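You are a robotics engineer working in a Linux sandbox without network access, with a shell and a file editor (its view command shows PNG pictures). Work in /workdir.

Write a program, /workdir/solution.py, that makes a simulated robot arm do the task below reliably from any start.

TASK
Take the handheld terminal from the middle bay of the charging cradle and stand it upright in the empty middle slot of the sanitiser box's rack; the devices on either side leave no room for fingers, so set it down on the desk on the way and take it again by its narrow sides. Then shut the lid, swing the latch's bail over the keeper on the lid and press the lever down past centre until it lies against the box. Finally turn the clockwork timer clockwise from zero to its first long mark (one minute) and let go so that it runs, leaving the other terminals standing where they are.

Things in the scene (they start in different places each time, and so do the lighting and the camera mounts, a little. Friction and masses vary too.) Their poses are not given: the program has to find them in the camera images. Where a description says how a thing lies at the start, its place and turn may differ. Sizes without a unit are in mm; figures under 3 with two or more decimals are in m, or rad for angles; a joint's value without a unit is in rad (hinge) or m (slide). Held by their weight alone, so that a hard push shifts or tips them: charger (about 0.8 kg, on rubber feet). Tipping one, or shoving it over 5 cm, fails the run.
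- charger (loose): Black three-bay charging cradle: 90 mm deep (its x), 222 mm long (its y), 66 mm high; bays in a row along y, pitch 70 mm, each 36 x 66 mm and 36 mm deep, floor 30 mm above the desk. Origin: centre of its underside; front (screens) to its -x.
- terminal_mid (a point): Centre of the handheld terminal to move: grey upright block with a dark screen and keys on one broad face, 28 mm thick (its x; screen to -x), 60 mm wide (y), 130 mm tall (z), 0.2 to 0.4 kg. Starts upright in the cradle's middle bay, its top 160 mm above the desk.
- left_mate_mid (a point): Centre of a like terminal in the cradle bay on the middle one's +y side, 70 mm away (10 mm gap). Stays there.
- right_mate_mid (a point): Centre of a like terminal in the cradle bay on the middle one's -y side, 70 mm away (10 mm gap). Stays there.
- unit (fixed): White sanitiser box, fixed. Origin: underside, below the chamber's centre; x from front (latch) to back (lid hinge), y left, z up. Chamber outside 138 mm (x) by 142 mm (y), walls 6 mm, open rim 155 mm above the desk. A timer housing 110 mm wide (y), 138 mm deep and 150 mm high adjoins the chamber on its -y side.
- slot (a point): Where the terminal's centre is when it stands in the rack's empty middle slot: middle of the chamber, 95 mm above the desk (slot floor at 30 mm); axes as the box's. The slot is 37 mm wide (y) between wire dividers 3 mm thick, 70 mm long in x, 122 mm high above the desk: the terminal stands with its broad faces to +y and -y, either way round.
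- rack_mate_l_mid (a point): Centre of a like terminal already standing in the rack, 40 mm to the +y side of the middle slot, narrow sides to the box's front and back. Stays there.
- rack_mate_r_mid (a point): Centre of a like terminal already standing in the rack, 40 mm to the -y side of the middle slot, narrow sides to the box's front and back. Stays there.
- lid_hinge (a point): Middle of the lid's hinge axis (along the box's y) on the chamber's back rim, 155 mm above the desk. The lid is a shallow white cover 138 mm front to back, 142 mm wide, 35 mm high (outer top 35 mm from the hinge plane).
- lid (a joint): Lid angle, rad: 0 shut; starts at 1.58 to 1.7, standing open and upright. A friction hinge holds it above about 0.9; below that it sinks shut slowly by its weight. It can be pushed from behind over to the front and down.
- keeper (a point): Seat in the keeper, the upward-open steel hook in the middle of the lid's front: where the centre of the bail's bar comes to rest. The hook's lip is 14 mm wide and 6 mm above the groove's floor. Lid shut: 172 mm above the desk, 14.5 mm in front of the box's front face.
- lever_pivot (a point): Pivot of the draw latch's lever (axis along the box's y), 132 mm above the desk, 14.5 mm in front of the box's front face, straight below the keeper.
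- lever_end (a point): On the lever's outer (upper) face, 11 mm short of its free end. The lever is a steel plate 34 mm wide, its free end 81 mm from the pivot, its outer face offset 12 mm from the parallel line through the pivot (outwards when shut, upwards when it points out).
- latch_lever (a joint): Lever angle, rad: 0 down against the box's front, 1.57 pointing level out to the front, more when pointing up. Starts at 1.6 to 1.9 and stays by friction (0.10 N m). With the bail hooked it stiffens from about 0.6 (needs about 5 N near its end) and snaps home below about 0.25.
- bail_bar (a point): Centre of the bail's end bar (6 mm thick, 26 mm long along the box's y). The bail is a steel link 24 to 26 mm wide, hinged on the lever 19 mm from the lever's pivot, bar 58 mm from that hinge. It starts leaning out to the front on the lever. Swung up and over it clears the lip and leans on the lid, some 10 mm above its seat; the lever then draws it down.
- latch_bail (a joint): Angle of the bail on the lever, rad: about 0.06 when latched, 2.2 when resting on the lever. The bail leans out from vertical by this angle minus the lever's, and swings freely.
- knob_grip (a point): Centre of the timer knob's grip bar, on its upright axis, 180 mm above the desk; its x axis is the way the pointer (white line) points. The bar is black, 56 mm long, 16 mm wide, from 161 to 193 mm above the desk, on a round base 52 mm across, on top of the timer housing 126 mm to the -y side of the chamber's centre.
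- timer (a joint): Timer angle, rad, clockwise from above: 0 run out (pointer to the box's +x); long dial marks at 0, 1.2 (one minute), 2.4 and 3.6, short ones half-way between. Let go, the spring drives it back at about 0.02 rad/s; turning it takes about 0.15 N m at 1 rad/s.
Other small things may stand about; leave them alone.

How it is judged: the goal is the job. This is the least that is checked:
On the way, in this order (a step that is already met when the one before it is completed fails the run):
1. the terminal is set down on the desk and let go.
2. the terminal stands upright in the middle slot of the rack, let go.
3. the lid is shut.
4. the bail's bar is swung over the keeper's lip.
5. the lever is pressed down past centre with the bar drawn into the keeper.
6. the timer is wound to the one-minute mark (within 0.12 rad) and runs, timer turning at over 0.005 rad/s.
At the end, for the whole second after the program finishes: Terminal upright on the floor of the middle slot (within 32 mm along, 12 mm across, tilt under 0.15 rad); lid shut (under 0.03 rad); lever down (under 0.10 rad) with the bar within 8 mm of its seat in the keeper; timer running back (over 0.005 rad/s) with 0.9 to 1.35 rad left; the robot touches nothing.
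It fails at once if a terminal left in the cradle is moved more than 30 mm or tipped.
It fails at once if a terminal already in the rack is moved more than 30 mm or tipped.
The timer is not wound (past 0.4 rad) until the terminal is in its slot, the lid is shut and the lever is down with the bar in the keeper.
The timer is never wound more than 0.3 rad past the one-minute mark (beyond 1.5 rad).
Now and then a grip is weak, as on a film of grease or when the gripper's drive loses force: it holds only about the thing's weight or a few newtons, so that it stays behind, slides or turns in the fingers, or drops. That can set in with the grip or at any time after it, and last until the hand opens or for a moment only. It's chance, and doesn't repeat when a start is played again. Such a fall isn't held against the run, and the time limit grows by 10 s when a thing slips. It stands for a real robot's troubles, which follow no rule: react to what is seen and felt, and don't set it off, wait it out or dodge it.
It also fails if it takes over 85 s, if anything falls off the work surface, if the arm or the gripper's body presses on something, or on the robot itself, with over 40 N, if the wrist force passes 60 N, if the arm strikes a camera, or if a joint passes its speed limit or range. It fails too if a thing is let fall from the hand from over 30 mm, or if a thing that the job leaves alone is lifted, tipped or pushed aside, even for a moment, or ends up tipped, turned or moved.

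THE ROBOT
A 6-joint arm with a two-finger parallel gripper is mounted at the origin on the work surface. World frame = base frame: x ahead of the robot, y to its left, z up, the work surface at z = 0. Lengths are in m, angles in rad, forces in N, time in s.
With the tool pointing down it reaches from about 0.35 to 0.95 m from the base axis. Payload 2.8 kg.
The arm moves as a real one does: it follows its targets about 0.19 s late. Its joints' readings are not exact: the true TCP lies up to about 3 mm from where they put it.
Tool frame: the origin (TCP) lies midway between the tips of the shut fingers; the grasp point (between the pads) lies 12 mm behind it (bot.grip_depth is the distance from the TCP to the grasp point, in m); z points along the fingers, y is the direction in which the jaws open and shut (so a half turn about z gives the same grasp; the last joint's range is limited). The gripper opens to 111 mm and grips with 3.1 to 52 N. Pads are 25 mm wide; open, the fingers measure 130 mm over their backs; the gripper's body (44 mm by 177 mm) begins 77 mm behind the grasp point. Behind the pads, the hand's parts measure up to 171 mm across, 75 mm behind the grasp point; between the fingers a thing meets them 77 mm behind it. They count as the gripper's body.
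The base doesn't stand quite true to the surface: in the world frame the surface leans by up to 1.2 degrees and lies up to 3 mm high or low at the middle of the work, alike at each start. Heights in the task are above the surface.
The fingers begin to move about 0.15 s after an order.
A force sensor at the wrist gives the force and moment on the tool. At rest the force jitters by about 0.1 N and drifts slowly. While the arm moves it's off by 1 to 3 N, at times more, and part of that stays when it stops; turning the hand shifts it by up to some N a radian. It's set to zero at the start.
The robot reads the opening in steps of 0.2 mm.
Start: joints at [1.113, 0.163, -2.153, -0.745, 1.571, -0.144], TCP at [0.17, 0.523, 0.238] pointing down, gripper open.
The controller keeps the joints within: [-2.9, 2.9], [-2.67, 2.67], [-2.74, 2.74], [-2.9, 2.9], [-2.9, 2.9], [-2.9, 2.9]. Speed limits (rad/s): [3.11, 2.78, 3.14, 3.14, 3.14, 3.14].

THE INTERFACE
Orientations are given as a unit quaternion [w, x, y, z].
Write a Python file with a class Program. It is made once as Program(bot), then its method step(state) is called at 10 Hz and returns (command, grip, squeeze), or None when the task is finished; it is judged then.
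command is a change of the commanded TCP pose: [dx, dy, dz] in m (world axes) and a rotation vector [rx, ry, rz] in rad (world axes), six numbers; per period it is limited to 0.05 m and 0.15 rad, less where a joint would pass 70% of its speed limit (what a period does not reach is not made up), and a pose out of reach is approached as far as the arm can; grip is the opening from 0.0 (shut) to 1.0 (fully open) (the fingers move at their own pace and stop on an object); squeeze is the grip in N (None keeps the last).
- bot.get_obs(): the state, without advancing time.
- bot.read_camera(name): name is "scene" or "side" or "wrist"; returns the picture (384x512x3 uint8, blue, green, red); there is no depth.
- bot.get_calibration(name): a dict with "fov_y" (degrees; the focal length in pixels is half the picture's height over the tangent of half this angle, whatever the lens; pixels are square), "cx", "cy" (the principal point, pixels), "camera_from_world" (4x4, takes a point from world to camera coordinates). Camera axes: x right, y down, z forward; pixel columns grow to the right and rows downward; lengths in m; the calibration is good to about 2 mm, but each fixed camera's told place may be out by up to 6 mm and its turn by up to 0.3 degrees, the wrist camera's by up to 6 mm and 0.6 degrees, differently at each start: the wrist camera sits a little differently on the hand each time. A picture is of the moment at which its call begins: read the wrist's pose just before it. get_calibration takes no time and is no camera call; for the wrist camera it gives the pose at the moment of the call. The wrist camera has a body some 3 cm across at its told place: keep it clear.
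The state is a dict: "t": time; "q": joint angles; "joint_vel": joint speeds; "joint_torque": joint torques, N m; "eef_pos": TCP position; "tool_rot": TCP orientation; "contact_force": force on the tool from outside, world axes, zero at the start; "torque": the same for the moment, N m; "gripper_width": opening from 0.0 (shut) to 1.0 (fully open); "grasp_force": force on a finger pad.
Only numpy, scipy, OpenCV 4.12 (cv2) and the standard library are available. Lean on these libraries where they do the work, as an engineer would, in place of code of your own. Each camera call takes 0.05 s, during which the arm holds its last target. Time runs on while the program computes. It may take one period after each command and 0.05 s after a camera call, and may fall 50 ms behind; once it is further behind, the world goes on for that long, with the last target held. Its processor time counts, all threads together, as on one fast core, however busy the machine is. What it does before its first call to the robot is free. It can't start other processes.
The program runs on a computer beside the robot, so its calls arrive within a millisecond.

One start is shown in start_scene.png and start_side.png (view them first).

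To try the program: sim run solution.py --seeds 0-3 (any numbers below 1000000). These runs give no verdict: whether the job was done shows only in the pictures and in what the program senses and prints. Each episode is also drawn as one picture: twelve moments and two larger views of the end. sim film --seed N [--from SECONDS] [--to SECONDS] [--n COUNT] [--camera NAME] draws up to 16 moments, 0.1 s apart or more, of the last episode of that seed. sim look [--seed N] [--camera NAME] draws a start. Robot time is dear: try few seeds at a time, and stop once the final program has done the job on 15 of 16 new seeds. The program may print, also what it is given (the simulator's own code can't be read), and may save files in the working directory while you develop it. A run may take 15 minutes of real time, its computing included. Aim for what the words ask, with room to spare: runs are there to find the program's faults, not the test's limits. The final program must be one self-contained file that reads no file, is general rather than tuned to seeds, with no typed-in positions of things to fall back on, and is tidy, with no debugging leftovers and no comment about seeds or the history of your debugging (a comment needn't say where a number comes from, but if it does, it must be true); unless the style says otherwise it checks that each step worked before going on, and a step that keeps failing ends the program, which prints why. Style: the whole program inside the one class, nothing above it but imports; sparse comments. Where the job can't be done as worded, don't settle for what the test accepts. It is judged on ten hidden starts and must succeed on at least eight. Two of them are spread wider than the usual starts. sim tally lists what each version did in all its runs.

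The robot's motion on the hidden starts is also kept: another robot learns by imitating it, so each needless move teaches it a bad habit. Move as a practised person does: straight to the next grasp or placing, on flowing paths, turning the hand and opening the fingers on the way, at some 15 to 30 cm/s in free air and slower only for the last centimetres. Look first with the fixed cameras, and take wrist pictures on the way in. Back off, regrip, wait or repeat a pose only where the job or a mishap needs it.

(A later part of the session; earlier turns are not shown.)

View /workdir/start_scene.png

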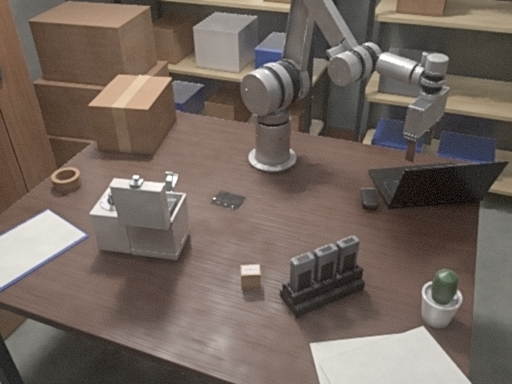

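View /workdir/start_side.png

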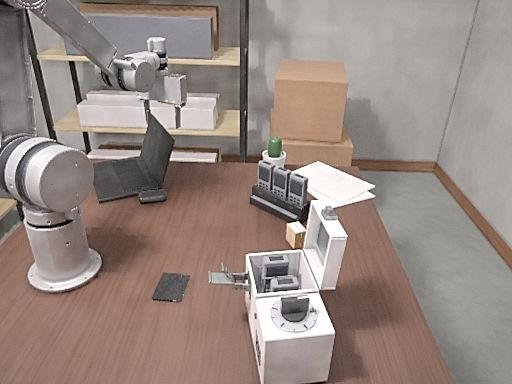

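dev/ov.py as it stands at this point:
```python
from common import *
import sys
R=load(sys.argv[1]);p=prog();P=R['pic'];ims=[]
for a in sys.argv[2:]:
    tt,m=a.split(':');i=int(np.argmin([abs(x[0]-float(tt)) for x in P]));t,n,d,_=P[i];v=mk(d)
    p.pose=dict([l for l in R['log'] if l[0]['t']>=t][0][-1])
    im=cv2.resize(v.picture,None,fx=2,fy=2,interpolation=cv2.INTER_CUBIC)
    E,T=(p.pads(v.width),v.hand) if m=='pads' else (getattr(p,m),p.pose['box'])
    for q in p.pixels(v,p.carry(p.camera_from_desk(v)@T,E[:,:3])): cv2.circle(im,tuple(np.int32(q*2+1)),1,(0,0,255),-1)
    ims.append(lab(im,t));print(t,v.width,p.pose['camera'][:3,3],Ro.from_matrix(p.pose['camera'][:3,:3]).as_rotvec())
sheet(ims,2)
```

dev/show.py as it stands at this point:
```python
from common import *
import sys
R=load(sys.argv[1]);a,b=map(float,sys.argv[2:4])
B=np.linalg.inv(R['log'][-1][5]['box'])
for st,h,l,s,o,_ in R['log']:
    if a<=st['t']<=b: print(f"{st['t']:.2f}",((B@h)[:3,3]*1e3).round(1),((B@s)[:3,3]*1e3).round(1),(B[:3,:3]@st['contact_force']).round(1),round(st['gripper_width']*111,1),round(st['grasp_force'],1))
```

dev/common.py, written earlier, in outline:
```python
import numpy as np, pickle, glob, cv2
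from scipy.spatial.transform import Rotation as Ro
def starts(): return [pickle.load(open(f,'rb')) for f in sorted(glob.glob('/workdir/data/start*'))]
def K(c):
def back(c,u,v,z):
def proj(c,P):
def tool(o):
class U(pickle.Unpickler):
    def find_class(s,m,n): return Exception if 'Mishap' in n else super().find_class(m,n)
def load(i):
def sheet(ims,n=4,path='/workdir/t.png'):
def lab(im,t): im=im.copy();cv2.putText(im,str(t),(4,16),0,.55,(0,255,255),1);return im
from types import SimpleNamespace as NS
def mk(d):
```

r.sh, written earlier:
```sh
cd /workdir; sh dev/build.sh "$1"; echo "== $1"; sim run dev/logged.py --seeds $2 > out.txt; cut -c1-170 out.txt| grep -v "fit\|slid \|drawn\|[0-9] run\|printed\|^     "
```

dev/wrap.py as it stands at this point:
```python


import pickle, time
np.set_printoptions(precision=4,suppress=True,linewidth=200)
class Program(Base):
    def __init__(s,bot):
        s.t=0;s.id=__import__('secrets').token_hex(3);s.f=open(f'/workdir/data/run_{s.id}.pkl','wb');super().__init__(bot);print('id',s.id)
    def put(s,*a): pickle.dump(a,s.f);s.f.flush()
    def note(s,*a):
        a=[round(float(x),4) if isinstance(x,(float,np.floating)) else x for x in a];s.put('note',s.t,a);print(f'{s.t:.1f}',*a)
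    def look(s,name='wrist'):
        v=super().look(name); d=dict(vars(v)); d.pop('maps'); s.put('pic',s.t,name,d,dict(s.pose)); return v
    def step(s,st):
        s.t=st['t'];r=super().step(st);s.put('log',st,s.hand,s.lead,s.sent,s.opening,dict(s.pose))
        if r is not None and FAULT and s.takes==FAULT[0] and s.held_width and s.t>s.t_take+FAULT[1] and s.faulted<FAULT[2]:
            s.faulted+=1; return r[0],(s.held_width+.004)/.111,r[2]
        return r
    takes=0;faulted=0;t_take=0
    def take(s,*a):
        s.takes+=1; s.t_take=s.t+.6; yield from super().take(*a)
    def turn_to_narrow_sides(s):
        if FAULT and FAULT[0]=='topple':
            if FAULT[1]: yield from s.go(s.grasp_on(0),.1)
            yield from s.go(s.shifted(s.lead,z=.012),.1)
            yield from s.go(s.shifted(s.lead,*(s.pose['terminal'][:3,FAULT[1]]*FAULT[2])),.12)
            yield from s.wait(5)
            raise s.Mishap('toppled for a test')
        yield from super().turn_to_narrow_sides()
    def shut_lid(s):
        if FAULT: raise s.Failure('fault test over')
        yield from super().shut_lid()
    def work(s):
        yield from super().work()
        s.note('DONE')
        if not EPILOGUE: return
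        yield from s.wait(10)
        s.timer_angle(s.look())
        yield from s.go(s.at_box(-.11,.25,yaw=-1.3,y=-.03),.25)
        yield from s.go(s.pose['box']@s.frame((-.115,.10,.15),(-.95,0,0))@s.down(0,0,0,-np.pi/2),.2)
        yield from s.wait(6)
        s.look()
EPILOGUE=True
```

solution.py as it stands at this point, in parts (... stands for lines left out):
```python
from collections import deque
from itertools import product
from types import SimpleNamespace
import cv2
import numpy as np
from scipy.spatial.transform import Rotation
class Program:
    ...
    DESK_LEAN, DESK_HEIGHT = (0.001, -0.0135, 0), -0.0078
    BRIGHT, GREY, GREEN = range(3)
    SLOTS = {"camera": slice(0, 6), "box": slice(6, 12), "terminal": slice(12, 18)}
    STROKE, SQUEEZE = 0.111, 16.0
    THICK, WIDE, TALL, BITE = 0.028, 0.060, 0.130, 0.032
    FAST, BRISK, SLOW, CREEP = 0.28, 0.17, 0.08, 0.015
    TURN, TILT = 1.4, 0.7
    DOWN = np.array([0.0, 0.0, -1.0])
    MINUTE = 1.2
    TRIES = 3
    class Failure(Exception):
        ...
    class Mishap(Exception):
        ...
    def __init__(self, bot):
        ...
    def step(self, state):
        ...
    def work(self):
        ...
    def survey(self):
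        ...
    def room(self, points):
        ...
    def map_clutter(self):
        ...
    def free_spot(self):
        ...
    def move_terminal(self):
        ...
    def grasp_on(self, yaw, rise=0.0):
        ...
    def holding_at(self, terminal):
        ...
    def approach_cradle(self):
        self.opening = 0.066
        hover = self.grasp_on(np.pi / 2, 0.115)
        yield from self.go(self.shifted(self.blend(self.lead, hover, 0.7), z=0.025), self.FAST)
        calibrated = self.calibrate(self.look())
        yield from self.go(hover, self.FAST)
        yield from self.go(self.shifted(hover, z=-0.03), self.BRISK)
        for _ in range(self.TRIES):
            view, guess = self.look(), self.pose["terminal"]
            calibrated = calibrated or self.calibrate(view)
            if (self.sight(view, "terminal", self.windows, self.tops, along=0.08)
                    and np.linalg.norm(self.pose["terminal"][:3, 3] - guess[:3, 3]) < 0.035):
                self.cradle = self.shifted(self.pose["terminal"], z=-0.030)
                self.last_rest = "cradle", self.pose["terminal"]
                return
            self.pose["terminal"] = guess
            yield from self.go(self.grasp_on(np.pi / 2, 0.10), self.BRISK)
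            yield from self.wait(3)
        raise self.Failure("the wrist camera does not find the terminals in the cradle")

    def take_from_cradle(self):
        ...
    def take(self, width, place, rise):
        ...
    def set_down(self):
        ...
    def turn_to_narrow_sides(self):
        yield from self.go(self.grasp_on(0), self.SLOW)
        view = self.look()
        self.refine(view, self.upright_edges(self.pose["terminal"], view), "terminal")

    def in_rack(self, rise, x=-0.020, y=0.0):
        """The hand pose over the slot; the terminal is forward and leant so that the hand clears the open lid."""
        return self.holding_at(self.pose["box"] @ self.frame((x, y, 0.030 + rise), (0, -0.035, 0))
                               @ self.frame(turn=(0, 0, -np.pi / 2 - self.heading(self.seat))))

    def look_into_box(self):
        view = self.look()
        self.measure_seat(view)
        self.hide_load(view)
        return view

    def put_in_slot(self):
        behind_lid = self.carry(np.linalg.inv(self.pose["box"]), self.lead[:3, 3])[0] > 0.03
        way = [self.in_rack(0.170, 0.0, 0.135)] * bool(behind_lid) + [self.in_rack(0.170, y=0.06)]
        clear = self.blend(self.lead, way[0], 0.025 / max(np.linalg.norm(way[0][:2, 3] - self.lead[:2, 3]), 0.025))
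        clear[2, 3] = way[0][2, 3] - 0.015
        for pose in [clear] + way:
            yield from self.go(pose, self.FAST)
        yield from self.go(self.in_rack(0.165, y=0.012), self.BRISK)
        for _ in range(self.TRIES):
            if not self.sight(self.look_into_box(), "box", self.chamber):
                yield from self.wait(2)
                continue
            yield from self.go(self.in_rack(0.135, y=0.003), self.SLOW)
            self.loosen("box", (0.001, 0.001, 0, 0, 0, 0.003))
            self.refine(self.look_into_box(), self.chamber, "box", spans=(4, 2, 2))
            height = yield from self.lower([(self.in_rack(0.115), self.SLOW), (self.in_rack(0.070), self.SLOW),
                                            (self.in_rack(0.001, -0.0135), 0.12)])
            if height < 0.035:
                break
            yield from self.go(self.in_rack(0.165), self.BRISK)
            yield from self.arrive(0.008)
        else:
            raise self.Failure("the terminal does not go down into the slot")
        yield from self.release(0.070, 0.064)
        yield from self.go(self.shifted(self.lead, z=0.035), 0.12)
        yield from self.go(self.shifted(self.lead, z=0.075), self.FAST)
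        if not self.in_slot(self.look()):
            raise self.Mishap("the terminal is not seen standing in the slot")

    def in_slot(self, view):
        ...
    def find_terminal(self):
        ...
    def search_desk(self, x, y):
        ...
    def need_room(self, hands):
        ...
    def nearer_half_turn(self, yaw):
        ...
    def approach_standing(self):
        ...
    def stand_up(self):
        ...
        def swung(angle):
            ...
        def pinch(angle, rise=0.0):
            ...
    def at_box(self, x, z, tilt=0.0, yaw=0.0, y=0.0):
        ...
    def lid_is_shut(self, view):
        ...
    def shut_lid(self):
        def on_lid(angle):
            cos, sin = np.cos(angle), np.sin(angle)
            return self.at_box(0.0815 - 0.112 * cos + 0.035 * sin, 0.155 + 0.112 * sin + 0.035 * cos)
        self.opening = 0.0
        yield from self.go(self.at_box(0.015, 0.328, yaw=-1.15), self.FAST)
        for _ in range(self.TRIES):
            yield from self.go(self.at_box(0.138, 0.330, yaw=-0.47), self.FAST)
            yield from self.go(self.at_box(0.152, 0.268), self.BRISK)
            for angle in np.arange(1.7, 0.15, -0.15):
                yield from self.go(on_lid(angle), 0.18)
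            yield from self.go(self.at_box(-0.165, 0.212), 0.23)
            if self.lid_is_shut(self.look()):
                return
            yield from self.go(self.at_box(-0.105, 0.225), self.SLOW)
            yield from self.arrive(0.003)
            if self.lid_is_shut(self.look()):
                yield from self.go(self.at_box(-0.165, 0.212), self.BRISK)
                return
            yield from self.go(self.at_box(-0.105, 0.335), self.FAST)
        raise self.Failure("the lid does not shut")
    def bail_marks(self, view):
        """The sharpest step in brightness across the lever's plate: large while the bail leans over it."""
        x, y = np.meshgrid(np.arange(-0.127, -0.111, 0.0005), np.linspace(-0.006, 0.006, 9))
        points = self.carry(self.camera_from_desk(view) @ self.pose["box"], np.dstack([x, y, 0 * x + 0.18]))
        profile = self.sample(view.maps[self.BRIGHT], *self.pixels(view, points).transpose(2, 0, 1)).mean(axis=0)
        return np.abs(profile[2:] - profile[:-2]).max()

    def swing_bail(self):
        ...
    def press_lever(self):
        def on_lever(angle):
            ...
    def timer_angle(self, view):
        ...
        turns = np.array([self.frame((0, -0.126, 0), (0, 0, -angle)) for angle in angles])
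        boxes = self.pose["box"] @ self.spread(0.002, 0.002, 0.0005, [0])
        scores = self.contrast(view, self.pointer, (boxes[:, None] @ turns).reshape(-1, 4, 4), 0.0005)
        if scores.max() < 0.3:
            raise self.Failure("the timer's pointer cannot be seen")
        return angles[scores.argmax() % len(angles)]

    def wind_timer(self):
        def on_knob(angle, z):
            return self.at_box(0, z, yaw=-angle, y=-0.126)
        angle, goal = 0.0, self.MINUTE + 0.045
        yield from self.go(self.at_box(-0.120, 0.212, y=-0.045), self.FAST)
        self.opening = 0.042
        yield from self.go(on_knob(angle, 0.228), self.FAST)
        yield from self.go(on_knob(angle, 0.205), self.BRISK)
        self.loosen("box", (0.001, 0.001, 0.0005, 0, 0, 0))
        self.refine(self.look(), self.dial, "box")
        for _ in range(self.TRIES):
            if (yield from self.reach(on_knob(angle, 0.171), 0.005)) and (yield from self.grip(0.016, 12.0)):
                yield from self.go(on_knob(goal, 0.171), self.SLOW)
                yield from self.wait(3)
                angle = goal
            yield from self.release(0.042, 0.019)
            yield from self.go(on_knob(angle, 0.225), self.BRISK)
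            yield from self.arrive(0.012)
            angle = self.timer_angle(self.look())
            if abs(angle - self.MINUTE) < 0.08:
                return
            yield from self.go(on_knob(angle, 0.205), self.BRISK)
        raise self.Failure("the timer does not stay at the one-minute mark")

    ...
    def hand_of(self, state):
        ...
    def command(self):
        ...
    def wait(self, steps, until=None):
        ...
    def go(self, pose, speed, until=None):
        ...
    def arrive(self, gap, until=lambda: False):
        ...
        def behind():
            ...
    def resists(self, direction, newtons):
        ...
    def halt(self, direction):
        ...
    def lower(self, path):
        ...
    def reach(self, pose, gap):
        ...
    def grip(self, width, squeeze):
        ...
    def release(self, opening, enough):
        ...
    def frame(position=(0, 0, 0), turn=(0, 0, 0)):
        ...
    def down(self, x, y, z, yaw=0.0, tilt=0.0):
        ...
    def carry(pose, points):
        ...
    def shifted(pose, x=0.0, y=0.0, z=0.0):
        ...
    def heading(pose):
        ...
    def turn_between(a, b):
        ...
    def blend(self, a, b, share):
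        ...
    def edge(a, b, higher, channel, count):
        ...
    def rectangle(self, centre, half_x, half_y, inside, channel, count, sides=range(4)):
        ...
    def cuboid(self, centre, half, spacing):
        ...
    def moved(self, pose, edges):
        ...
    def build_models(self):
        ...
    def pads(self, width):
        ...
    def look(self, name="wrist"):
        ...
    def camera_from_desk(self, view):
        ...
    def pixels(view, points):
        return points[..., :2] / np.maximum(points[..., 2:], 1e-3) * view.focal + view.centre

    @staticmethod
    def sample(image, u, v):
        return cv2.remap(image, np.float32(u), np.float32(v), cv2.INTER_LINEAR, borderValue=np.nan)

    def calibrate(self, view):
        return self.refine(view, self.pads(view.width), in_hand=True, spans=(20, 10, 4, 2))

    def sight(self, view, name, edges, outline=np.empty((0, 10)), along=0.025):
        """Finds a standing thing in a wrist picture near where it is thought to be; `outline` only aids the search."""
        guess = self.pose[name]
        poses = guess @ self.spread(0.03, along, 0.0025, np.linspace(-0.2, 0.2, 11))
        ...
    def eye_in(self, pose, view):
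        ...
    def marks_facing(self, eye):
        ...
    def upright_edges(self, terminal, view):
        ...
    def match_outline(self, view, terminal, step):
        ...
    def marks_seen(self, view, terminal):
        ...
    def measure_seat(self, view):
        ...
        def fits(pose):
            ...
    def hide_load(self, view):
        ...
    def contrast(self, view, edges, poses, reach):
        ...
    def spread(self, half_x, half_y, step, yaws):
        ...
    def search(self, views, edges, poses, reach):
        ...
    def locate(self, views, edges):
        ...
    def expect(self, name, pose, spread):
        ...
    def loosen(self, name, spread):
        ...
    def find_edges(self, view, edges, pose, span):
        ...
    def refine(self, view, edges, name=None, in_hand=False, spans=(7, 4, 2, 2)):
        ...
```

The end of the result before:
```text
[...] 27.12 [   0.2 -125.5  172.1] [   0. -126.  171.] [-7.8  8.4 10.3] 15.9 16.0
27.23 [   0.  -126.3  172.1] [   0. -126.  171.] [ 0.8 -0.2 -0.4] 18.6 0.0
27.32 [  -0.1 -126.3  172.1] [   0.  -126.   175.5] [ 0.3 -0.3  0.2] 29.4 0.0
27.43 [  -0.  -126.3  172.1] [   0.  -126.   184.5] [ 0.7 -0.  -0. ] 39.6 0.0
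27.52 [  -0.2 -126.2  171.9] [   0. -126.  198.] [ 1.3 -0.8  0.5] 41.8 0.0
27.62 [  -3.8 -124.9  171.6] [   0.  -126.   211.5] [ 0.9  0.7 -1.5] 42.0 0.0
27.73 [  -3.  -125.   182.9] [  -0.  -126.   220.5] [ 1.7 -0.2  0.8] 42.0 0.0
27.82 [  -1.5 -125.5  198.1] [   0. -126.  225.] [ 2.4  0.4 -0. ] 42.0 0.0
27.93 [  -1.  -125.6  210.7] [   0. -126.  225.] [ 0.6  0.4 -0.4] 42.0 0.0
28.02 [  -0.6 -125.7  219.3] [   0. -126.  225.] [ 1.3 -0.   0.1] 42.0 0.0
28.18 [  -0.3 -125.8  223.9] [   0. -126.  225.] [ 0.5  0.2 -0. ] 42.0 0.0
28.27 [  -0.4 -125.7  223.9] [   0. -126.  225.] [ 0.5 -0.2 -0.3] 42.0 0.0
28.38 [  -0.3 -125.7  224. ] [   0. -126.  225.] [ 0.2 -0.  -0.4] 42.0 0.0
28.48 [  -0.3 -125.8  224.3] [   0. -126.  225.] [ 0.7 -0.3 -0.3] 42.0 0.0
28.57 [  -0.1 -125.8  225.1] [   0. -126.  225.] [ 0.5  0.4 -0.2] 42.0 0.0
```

```bash
cd /workdir && python3 - <<'E'
s=open('solution.py').read()
def rep(a,b):
    global s
    assert s.count(a)==1,a
    s=s.replace(a,b)
rep('''            yield from self.go(self.at_box(-0.165, 0.212), 0.23)
            if self.lid_is_shut(self.look()):
                return
            yield from self.go(self.at_box(-0.105, 0.225), self.SLOW)
            yield from self.arrive(0.003)
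            if self.lid_is_shut(self.look()):
                yield from self.go(self.at_box(-0.165, 0.212), self.BRISK)
                return
            yield from self.go(self.at_box(-0.105, 0.335), self.FAST)
''','''            yield from self.go(self.at_box(-0.055, 0.205), 0.18)
            yield from self.go(self.at_box(-0.130, 0.216), 0.20)
            if (yield from self.wait(12, lambda: self.lid_is_shut(self.look()))):
                return
            yield from self.go(self.at_box(-0.130, 0.335), self.FAST)
''')
rep('''        for _ in range(self.TRIES):
            yield from self.go(self.at_box(-0.168, 0.169), 0.13)
''','''        yield from self.go(self.at_box(-0.165, 0.212), self.BRISK)
        for _ in range(self.TRIES):
            yield from self.go(self.at_box(-0.168, 0.169), 0.13)
''')
rep('''        x, y = np.meshgrid(np.arange(-0.127, -0.111, 0.0005), np.linspace(-0.006, 0.006, 9))
        points = self.carry(self.camera_from_desk(view) @ self.pose["box"], np.dstack([x, y, 0 * x + 0.18]))
        profile = self.sample(view.maps[self.BRIGHT], *self.pixels(view, points).transpose(2, 0, 1)).mean(axis=0)
''','''        profile = self.patch(view, self.pose["box"] @ self.frame((-0.119, 0, 0.18)), 0.008, 0.006, 0.0005).mean(axis=0)
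''')
rep('''    def wind_timer(self):
''','''    def run_back(self, before, after):
        """How far the timer's grip bar has turned back between two pictures."""
        def bar(view, turn, margin):
            knob = self.pose["box"] @ self.frame((0, -0.126, 0.1925), (0, 0, turn - self.MINUTE))
            return self.patch(view, knob, 0.028 + margin, 0.009 + margin, 0.0002)
        template = bar(before, 0, 0)
        return max(np.arange(-0.01, 0.03, 0.002),
                   key=lambda turn: cv2.matchTemplate(bar(after, turn, 0.002), template, cv2.TM_CCOEFF_NORMED).max())

    def wind_timer(self):
''')
rep('''            angle = self.timer_angle(self.look())
            if abs(angle - self.MINUTE) < 0.08:
                return
            yield from self.go(on_knob(angle, 0.205), self.BRISK)
        raise self.Failure("the timer does not stay at the one-minute mark")
''','''            view = self.look()
            angle = self.timer_angle(view)
            if abs(angle - self.MINUTE) < 0.08:
                break
            yield from self.go(on_knob(angle, 0.205), self.BRISK)
        else:
            raise self.Failure("the timer does not stay at the one-minute mark")
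        yield from self.wait(4)
        if not (yield from self.wait(8, lambda: self.run_back(view, self.look()) > 0.005)):
            raise self.Failure("the timer is set but does not run")
''')
rep('''    def calibrate(self, view):
''','''    def patch(self, view, pose, half_x, half_y, step):
        """The brightness on a rectangle in the x-y plane of `pose`."""
        x, y = np.meshgrid(np.arange(-half_x, half_x, step), np.arange(-half_y, half_y, step))
        points = self.carry(self.camera_from_desk(view) @ pose, np.dstack([x, y, 0 * x]))
        return self.sample(view.maps[self.BRIGHT], *self.pixels(view, points).transpose(2, 0, 1))

    def calibrate(self, view):
''')
open('solution.py','w').write(s)
w=open('dev/wrap.py').read()
w=w.replace("    takes=0;","    def run_back(s,*a):\n        r=super().run_back(*a); s.note('run back',r); return r\n    takes=0;").replace('EPILOGUE=True','EPILOGUE=False')
open('dev/wrap.py','w').write(w)
E
awk 'length>120' solution.py; sh dev/r.sh None 16,19,20; awk '/fit/ {if ($5<0.75) print}' out.txt
```

```text
== None
seed 16: ran (30.51 s, 0.26 s of it while the program computed)
  peaks (forces smoothed over 0.04 s; joint_speed as a share of its limit): {'wrist_N': 30.0, 'joint_speed': 0.56}
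    id 5ce9b2
    0.0 survey [ 0.588 -0.152] -0.09 0.3318 [0.5967 0.1724] 0.81 0.3222
    14.7 slot -0.0015
    15.6 in slot -0.0117 -0.0003 0.158
    18.8 lid 0.16 0.3416 [-0.0003 -0.004   0.    ]
    19.0 lid 0.14 0.2934 [-0.0023 -0.0039  0.    ]
    19.1 lid -0.02 0.2796 [ 0.0011  0.0009 -0.    ]
    21.2 bail 16.4406 0.9692
    23.8 lever 0.0
    28.6 timer 1.205 0.8029
    29.2 DONE
seed 19: ran (33.33 s, 0.28 s of it while the program computed)
  peaks (forces smoothed over 0.04 s; joint_speed as a share of its limit): {'wrist_N': 36.47, 'joint_speed': 0.63}
    id 38813b
    0.0 survey [ 0.5806 -0.0966] -0.18 0.3225 [0.5724 0.3143] 0.48 0.3265
    14.4 slot -0.001
    15.3 in slot -0.014 -0.0009 0.1609
    18.6 lid -0.02 0.3289 [-0.0024  0.0035  0.    ]
    20.8 bail 19.5906 1.4447
    23.8 lever -0.0032
    28.6 timer 1.1 0.6961
    31.4 timer 1.16 0.6698
    32.0 DONE
seed 20: ran (29.52 s, 0.28 s of it while the program computed)
  peaks (forces smoothed over 0.04 s; joint_speed as a share of its limit): {'wrist_N': 24.38, 'joint_speed': 0.57}
    id d68282
    0.0 survey [ 0.572 -0.152] 0.03 0.3092 [0.5328 0.2987] 0.9 0.3788
    13.9 slot -0.0016
    14.8 in slot -0.0139 -0.0012 0.1584
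    18.0 lid -0.01 0.3226 [0.001 0.001 0.   ]
    20.2 bail 15.3097 0.3178
    22.8 lever -0.0001
    27.6 timer 1.205 0.8166
    28.2 DONE
    1.8   fit None 40 0.675  
    12.0   fit terminal 80 0.7375 [ 3.4358  0.1248 96.8035] 0.0001
    2.3   fit terminal 72 0.4583 [574.8482 309.5297  29.3992] 0.5303
    2.3   fit terminal 72 0.3871 [539.0957 369.88    29.7013] 0.5345
    2.3   fit terminal 72 0.6458 [609.9097 249.7931  29.7396] 0.533
    5.1   fit terminal 48 0.7083 [ 0.2045  0.0548 98.4515] 1.5708
    11.7   fit terminal 80 0.7375 [ 3.0435  0.1857 98.7704] 0.0
    11.7   fit box 128 0.6296 [ 578.0293 -105.0981   -0.0031] -0.1889
    25.1   fit box 78 0.4744 [ 578.7816 -100.8742   -1.0626] -0.1791
    1.5   fit None 40 0.475
```

```bash
cd /workdir/dev && sed -n '/seed 19: ran/,/seed 20: ran/p' ../out.txt; python3 ov.py 38813b 1.5:pads 11.7:chamber 12.1:chamber 18.6:lid 25.1:dial 28.6:dial; python3 show.py 38813b 22.6 28.6
```

View /workdir/t.png

```text
seed 19: ran (33.33 s, 0.28 s of it while the program computed)
  peaks (forces smoothed over 0.04 s; joint_speed as a share of its limit): {'wrist_N': 36.47, 'joint_speed': 0.63}
  printed:
    id 38813b
    0.0 survey [ 0.5806 -0.0966] -0.18 0.3225 [0.5724 0.3143] 0.48 0.3265
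    1.6   fit None 40 0.925  
    2.3   fit terminal 72 0.4583 [574.8482 309.5297  29.3992] 0.5303
    2.3   fit terminal 72 0.3871 [539.0957 369.88    29.7013] 0.5345
    2.3   fit terminal 72 0.6458 [609.9097 249.7931  29.7396] 0.533
    2.8   fit terminal 72 1.0 [572.2124 310.3615  29.9037] 0.525
    3.2   fit terminal 40 0.95 [571.9032 310.4834  29.7322] 0.5249
    5.1   fit terminal 48 0.7083 [ 0.2045  0.0548 98.4515] 1.5708
    5.1 slid  -0.0007
    6.6   fit terminal 48 0.875 [-0.8896  0.0489 97.8981] 1.5708
    6.6 slid  -0.0013
    8.0   fit terminal 40 1.0 [482.5868 100.6645   0.4383] -0.6147
    9.2   fit terminal 80 0.975 [482.5046 100.0617   0.3164] -0.6181
    10.2   fit terminal 80 0.9375 [ 3.0097  0.1212 98.3162] 0.0
    10.2 slid  0.0004
    11.7   fit terminal 80 0.7375 [ 3.0435  0.1857 98.7704] 0.0
    11.7 slid  0.0009
    11.7   fit box 128 0.6296 [ 578.0293 -105.0981   -0.0031] -0.1889
    12.3   fit terminal 80 0.7625 [ 2.9025  0.1845 98.6552] 0.0
    12.3 slid  0.0008
    12.3   fit box 128 0.9412 [ 578.4045 -102.9634   -0.5384] -0.1851
    14.4 slot -0.001
    15.3   fit terminal 40 0.775 [ 564.4895 -101.1855   30.3381] -1.7546
    15.3 in slot -0.014 -0.0009 0.1609
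    18.6 lid -0.02 0.3289 [-0.0024  0.0035  0.    ]
    18.6   fit box 96 0.7963 [575.8244 -99.7971  -1.1486] -0.1841
    20.8 bail 19.5906 1.4447
    23.8 lever -0.0032
    25.1   fit box 78 0.4744 [ 578.7816 -100.8742   -1.0626] -0.1791
    28.6 timer 1.1 0.6961
    31.4 timer 1.16 0.6698
    32.0 run back 0.014
    32.0 DONE
seed 20: ran (29.52 s, 0.28 s of it while the program computed)
1.5833 0.06610282083633742 [ 0.003  -0.0016 -0.0002] [ 0.0005  0.0007 -0.0017]
11.7333 0.05991259012256669 [ 0.0027 -0.0019 -0.0001] [-0.003   0.0013 -0.0049]
12.2833 0.05991259012256669 [ 0.0027 -0.0018 -0.0002] [-0.0028  0.0012 -0.0051]
18.5833 0.0004421593366979092 [ 0.0027 -0.0017 -0.0003] [-0.0026  0.0013 -0.0052]
25.1333 0.042005136986301365 [ 0.0027 -0.0017 -0.0003] [-0.0026  0.0013 -0.0052]
28.5833 0.042005136986301365 [ 0.0027 -0.0017 -0.0003] [-0.0026  0.0013 -0.0052]
22.63 [-110.9   -1.1   73.2] [-109.6    0.    70.4] [-0.8 -0.3 -0.2] 0.4 0.3
22.73 [-109.9   -0.5   73.1] [-108.8   -0.    70.2] [-0.6 -0.6 -1.3] 0.4 0.4
22.83 [-109.2    0.    72.6] [-107.9   -0.    70.1] [-0.5  0.2  0.2] 0.4 0.3
22.93 [-108.7    0.3   71.9] [-107.1   -0.    69.9] [-0.6  0.   0.6] 0.4 0.3
23.03 [-108.1    0.4   71.3] [-106.2    0.    69.8] [-0.7 -0.   0.6] 0.4 0.3
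23.13 [-107.4    0.4   70.9] [-105.4   -0.    69.6] [-0.5  0.1  0.7] 0.4 0.4
23.23 [-106.7    0.5   70.5] [-104.5   -0.    69.4] [-0.7 -0.3  0.8] 0.4 0.4
23.33 [-106.     0.5   70.2] [-103.7    0.    69.3] [-1.   0.5  1. ] 0.4 0.4
23.43 [-105.2    0.5   69.9] [-102.8    0.    69.1] [-0.7  0.2  1. ] 0.4 0.5
23.53 [-104.8    0.6   69.6] [-108.4   -0.    71.3] [-11.5  -1.   10. ] 0.4 5.7
23.63 [-104.7    0.6   69.4] [-115.5   -0.    76. ] [-14.1  -1.7  13. ] 0.4 7.1
23.73 [-104.8    0.6   69.4] [-126.3    0.    83. ] [-11.3  -1.9  11.3] 0.4 5.9
23.83 [-108.8    1.4   70.7] [-132.3   -3.    95.8] [ 0.6 -1.3 -0.6] 0.4 0.0
23.93 [-118.5    3.    75.4] [-133.6   -9.   114.4] [ 0.8 -0.5 -0.2] 0.4 0.0
24.03 [-126.9    2.9   83.4] [-130.2  -18.   138.8] [-0.1  1.7 -1.2] 0.4 0.0
24.13 [-131.6   -0.3   95.8] [-126.8  -27.   163.2] [ 2.3  0.4 -0.7] 0.4 0.0
24.23 [-134.9   -6.1  113.1] [-123.4  -36.   187.6] [-0.3  0.4 -2.2] 0.4 0.0
24.33 [-130.3  -14.5  138.1] [-114.5  -46.5  204.8] [ 0.   0.8 -4.1] 0.4 0.0
24.43 [-125.1  -23.6  164.6] [-100.   -58.5  214.7] [0.4 0.5 0.5] 0.4 0.0
24.53 [-118.2  -33.3  188.6] [-80.  -72.  217.3] [-0.1  1.7 -1.8] 3.1 0.0
24.63 [-107.8  -43.9  205.5] [-60.  -85.5 220. ] [ 0.4  1.3 -0.8] 13.7 0.0
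24.73 [-92.9 -55.7 215.6] [-40.  -99.  222.7] [ 0.6 -0.5  0.3] 25.9 0.0
24.83 [-75.  -68.5 221. ] [ -20.  -112.5  225.3] [-0.  -0.  -0.1] 37.8 0.0
24.93 [-56.1 -81.6 223. ] [  -6.7 -121.5  223.3] [0.2 1.2 1.2] 41.6 0.0
25.03 [-36.7 -94.7 224.8] [  -0.  -126.   216.5] [-1.2 -0.9  1.5] 42.0 0.0
25.13 [ -19.9 -106.1  225.2] [   0.  -126.   206.6] [ 1.3 -0.2 -0.7] 42.0 0.0
25.28 [  -6.  -116.6  218.5] [   0.  -126.   198.2] [ 0.3  1.2 -0.6] 42.0 0.0
25.38 [  -3.9 -120.   211.2] [  -0.  -126.   191.4] [-0.4  0.7 -1.8] 42.0 0.0
25.48 [  -0.2 -123.1  205.9] [  -0.  -126.   184.6] [-0.7  0.8 -0.9] 42.0 0.0
25.58 [   2.6 -125.   200.1] [  -0.  -126.   177.8] [ 0.8 -1.3  0.2] 42.0 0.0
25.68 [   1.9 -125.4  191.9] [  -0.  -126.   173.3] [-0.7 -0.6 -0.5] 42.0 0.0
25.78 [   1.  -125.4  184.1] [  -0. -126.  171.] [0.3 0.4 0.9] 42.0 0.0
25.88 [   0.5 -125.4  177.6] [  -0. -126.  171.] [-0.2  0.7 -0.4] 42.0 0.0
25.98 [   0.2 -125.3  173.3] [  -0. -126.  171.] [-0.1  0.8  0.3] 42.0 0.0
26.08 [   0.1 -125.4  171.5] [  -0. -126.  171.] [ 0.   0.2 -0. ] 42.0 0.0
26.18 [   0.3 -125.4  171.6] [  -0. -126.  171.] [ 0.3  0.1 -0.2] 39.4 0.0
26.28 [   0.3 -125.5  171.6] [  -0. -126.  171.] [ 0.2  0.2 -0.1] 28.7 0.0
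26.38 [   0.3 -125.5  171.6] [  -0. -126.  171.] [ 0.2  0.3 -0.3] 16.6 0.0
26.48 [   0.3 -125.6  171.7] [  -0. -126.  171.] [ 1.5 -0.7 -1.5] 15.9 12.0
26.58 [   0.3 -125.6  171.7] [  -0. -126.  171.] [ 1.4 -0.7 -1.6] 15.9 12.0
26.68 [   0.3 -125.5  171.6] [  -0. -126.  171.] [0.8 2.  0.1] 15.9 12.0
26.78 [   0.3 -125.4  171.7] [  -0. -126.  171.] [0.8 7.5 0.9] 15.9 12.0
26.88 [   0.3 -125.2  171.6] [  -0. -126.  171.] [-1.4 11.1  2.6] 15.9 12.0
26.98 [   0.5 -124.8  171.6] [  -0. -126.  171.] [-1.5 13.4  3.8] 15.9 12.0
27.08 [   0.5 -124.5  171.6] [  -0. -126.  171.] [ 1.  16.7  3.5] 15.9 12.0
27.18 [   0.7 -124.1  171.6] [  -0. -126.  171.] [ 4.4 17.9  2.2] 15.9 12.0
27.28 [   0.9 -123.7  171.7] [  -0. -126.  171.] [ 8.8 19.  -1.2] 16.1 12.0
27.38 [   1.  -123.4  171.7] [  -0. -126.  171.] [12.3 23.1 -2.1] 16.1 12.1
27.48 [   1.1 -123.3  171.7] [  -0. -126.  171.] [14.5 22.7 -3.1] 17.0 12.1
27.58 [   1.2 -123.3  171.6] [  -0. -126.  171.] [16.  22.4  2.5] 17.5 12.0
27.68 [   1.4 -123.2  171.6] [  -0. -126.  171.] [16.4 24.3  2.6] 17.5 12.0
27.78 [   1.7 -123.   171.7] [  -0. -126.  171.] [25.9 22.5 -3.7] 16.6 16.0
27.88 [   1.2 -123.8  171.5] [  -0.  -126.   175.5] [3.5 6.3 0.4] 19.5 2.9
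27.98 [   0.3 -126.3  171.5] [  -0.  -126.   184.5] [ 0.1  0.2 -0.2] 30.1 0.0
28.08 [  -0.5 -126.   170.7] [  -0. -126.  198.] [ 0.3 -0.9 -0.5] 40.0 0.0
28.18 [  -4.2 -124.7  171. ] [   0.  -126.   211.5] [-1.   0.1 -2.1] 41.8 0.0
28.28 [  -3.4 -124.9  182.5] [   0.  -126.   220.5] [2.  0.3 0.2] 42.0 0.0
28.38 [  -1.9 -125.3  197.5] [  -0. -126.  225.] [ 0.2 -1.3 -0.4] 42.0 0.0
28.48 [  -1.5 -125.4  209.9] [  -0. -126.  225.] [-0.8  0.3  0.3] 42.0 0.0
28.58 [  -1.  -125.4  218.5] [  -0.  -126.   221.7] [ 0.8 -0.4 -0.7] 42.0 0.0
```

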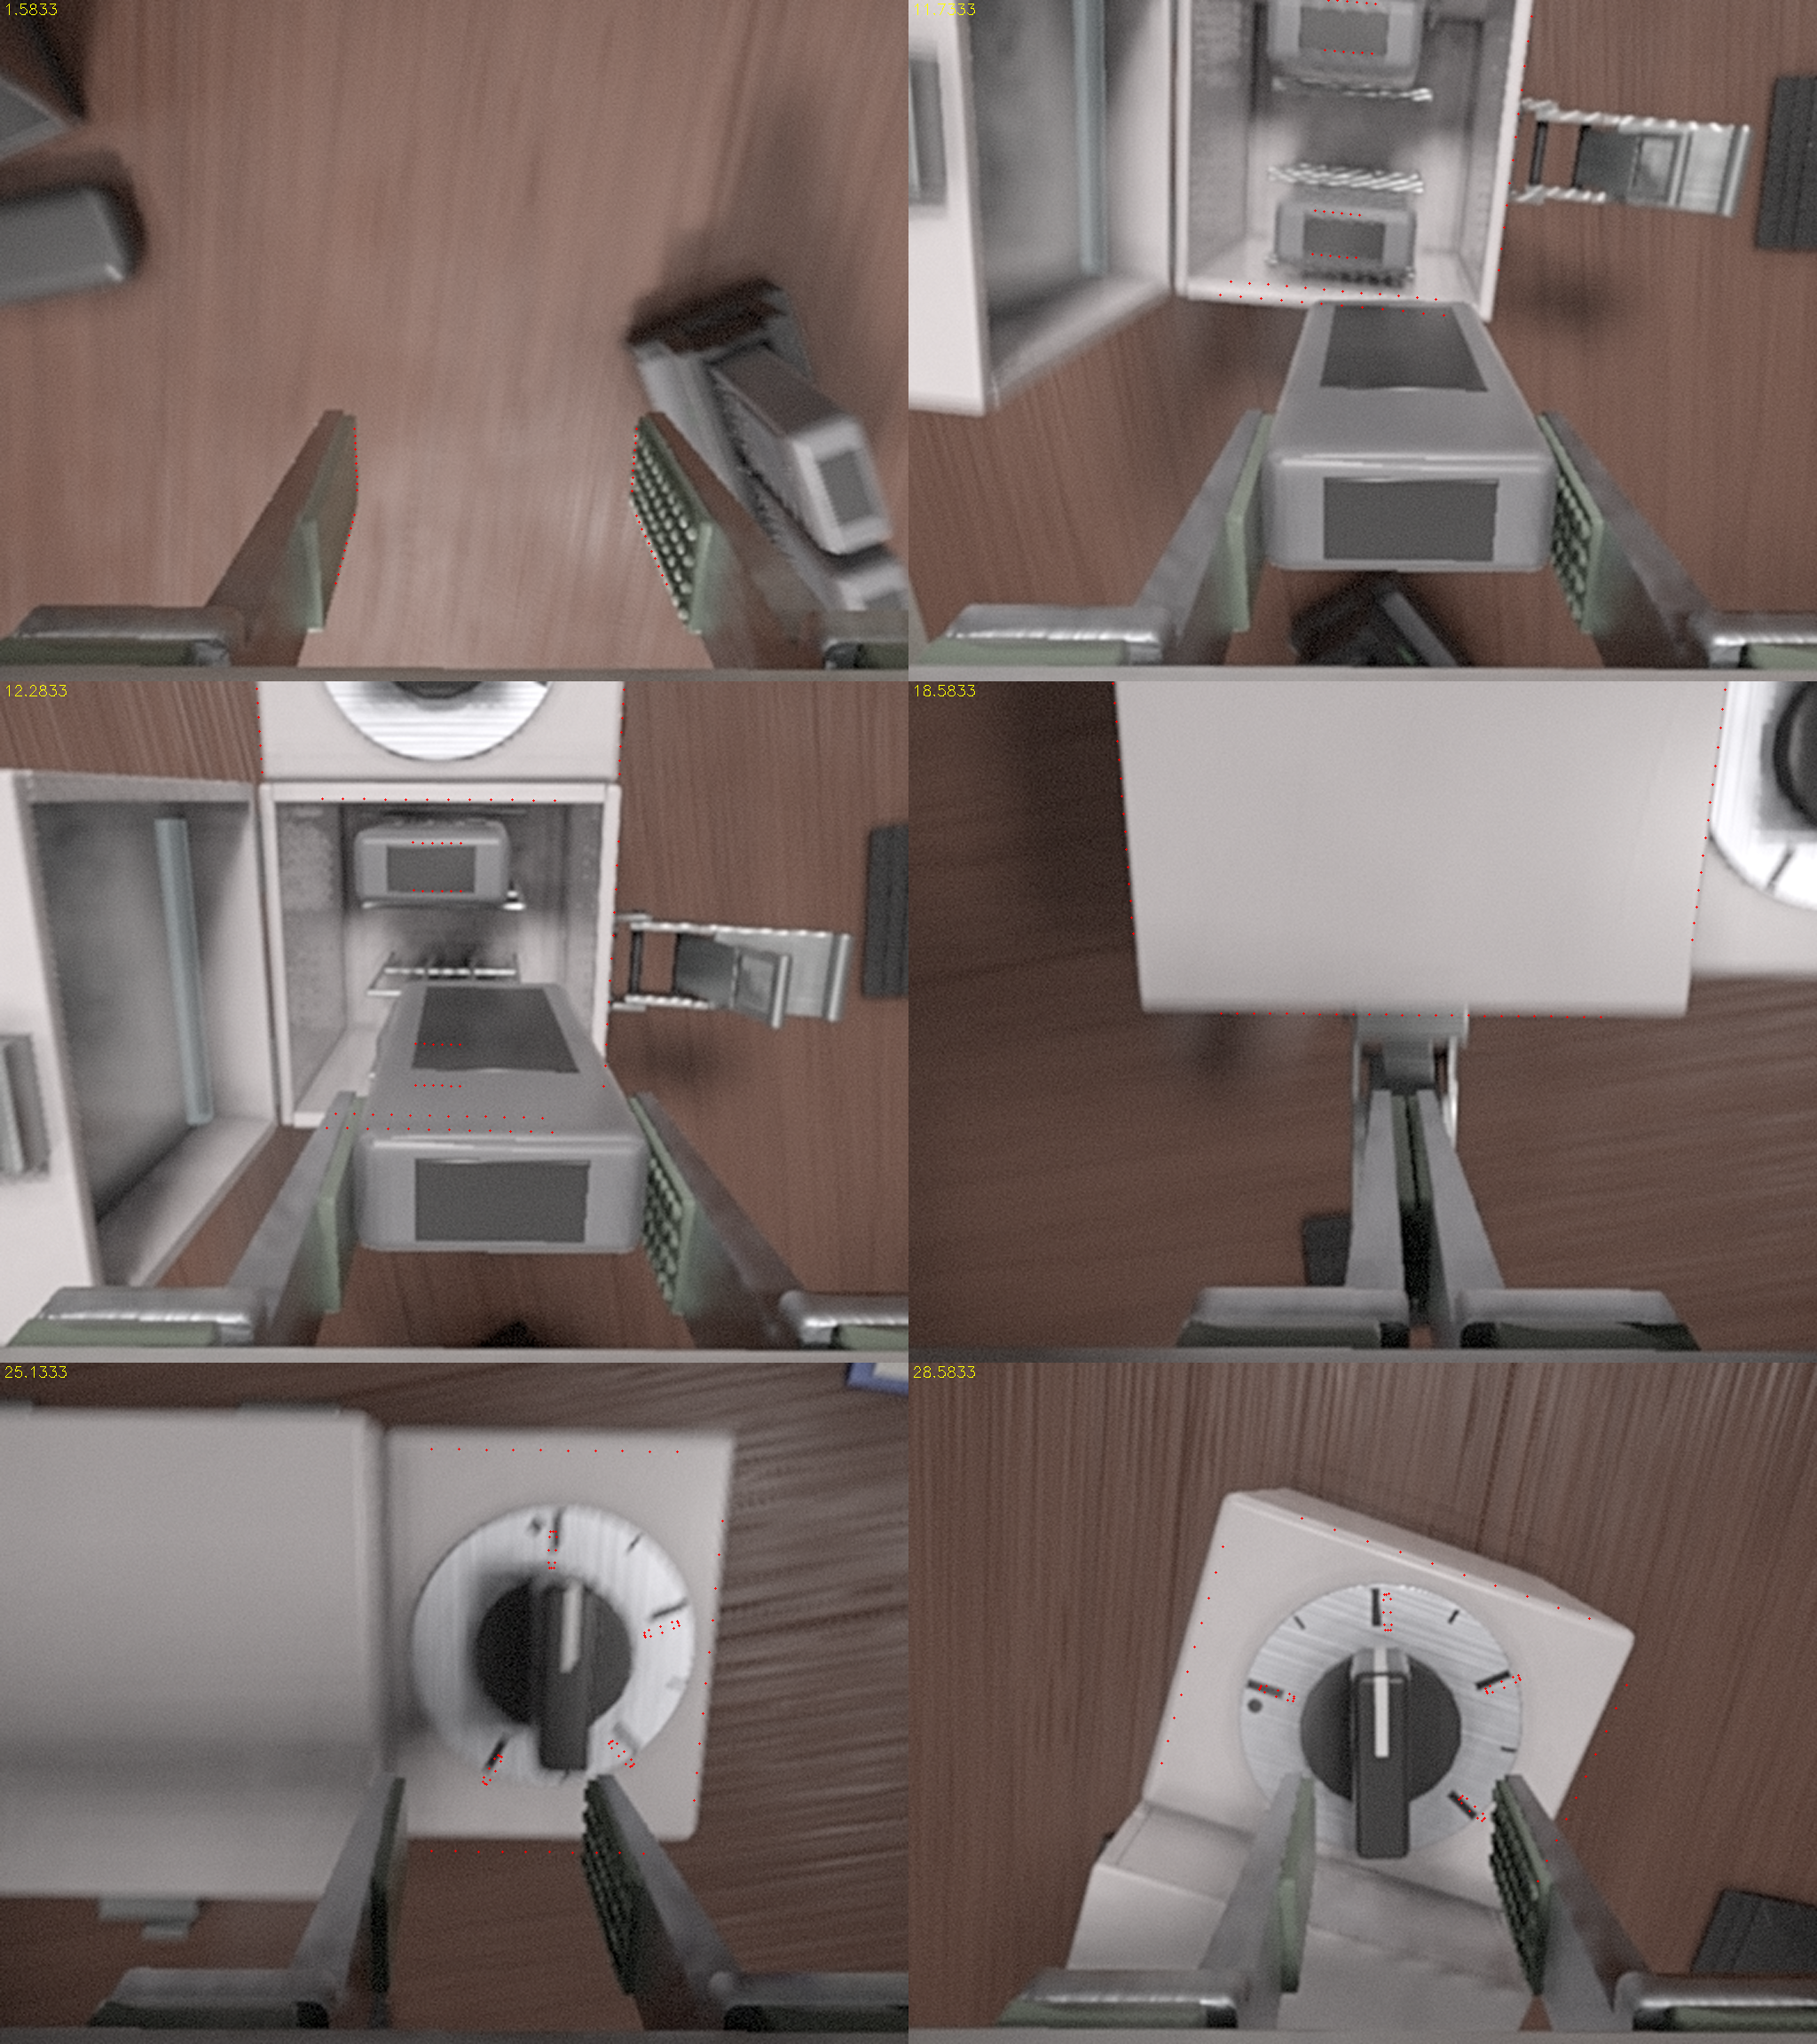

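```bash
cd /workdir/dev && cat > t20.py <<'E'
from common import *
import os
p=prog()
for f in sorted(glob.glob('../data/run_*.pkl'),key=os.path.getmtime):
    R=load(os.path.basename(f)[4:-4]);P=R['pic'];N=R['note']
    T=[n[0] for n in N if n[1][0]=='timer'];L=[n[0] for n in N if n[1][0]=='lid'];Bl=[n[0] for n in N if n[1][0]=='bail']
    if not T or not L or 'told' not in P[0][2]: continue
    at=lambda t:min(P,key=lambda x:abs(x[0]-t))
    def fit(x,E,power=None,half=.008,reach=.001):
        v=mk(x[2]);p.pose=dict(x[3]);p.covariance=np.eye(18)*1e-8
        if power:
            b,g,r=cv2.split(cv2.GaussianBlur(v.picture.astype(np.float32),(0,0),.7));v.maps[0]=120*((.4*b+.6*g)/255)**power
        p.pose['box'],s=p.search([v],E,p.pose['box']@p.spread(half,half,.001,[0]),reach);p.loosen('box',(.002,.002,.0005,0,0,0));ok=p.refine(v,E,'box',spans=(4,2,2));return p.pose['box'],ok,s
    B,ok,s=fit(at(T[0]),p.dial);e=lambda X:np.round((np.linalg.inv(B)@X)[:2,3]*1e3,1)
    x=at(L[-1]);i=[k for k,y in enumerate(P) if y is at(T[0])][0]
    d=fit(P[i-1],p.dial)
    print(f[12:-4],ok,round(s,2),'chamber',e(x[3]['box']),'lid log',e(fit(x,p.lid)[0]),'lin',e(fit(x,p.lid,1)[0]),'g2',e(fit(x,p.lid,2.2)[0]),'dial1',e(d[0]),d[1],round(d[2],2))
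E
python3 t20.py
```

```text
18365.647 True 0.76 chamber [ 0.  -0.7] lid log [0.6 0.8] lin [0.6 0.8] g2 [0.7 0.8] dial1 [0.1 0.3] True 0.8
18418.985 True 0.78 chamber [-0.5 -0.6] lid log [0.1 0.2] lin [0.2 0.1] g2 [0.3 0.1] dial1 [0.1 0.2] True 0.81
18419.064 True 0.77 chamber [ 0.5 -0.3] lid log [1.9 1.5] lin [1.9 1.5] g2 [2.  1.5] dial1 [0.8 0.8] True 0.77
18559.236 True 0.79 chamber [ 0.2 -0.6] lid log [0.1 0.3] lin [0.1 0.3] g2 [0.3 0.3] dial1 [0.  0.2] True 0.82
19555.962 True 0.72 chamber [-0.2 -0.6] lid log [-0.4  1. ] lin [-0.3  0.9] g2 [-0.2  0.8] dial1 [-0.4  0.9] True 0.78
a8761f True 0.75 chamber [-0.6  2.9] lid log [0.3 0.7] lin [0.5 0.6] g2 [0.9 0.4] dial1 [0.2 0.7] True 0.8
c7e43c True 0.78 chamber [-0.9 -0.2] lid log [-0.4 -0.5] lin [-0.4 -0.6] g2 [-0.4 -0.6] dial1 [-0.  -0.4] True 0.79
604efc True 0.73 chamber [-0.5 -0.5] lid log [0.4 0.1] lin [ 0.4 -0. ] g2 [ 0.5 -0.3] dial1 [0.4 0.1] True 0.76
2355db True 0.78 chamber [-0.1 -1.1] lid log [-1.8 -0.6] lin [-1.7 -0.6] g2 [-1.7 -0.6] dial1 [ 1.4 -0.7] True 0.78
4fc915 True 0.76 chamber [-0.6 -0.9] lid log [-0.   0.2] lin [0.1 0.1] g2 [ 0.4 -0.1] dial1 [ 2.3 -1.5] True 0.62
5ce9b2 True 0.73 chamber [-0.3 -0.6] lid log [0.3 0. ] lin [ 0.5 -0.1] g2 [ 0.5 -0.1] dial1 [0.3 0.1] True 0.76
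d68282 True 0.78 chamber [ 0.1 -0.4] lid log [0.  0.3] lin [0.3 0.2] g2 [0.3 0.1] dial1 [0.  0.3] True 0.81
38813b True 0.76 chamber [-0.8 -2.2] lid log [-3.8  0.4] lin [-3.7  0.4] g2 [-3.1  0.2] dial1 [ 2.3 -1. ] True 0.64
```

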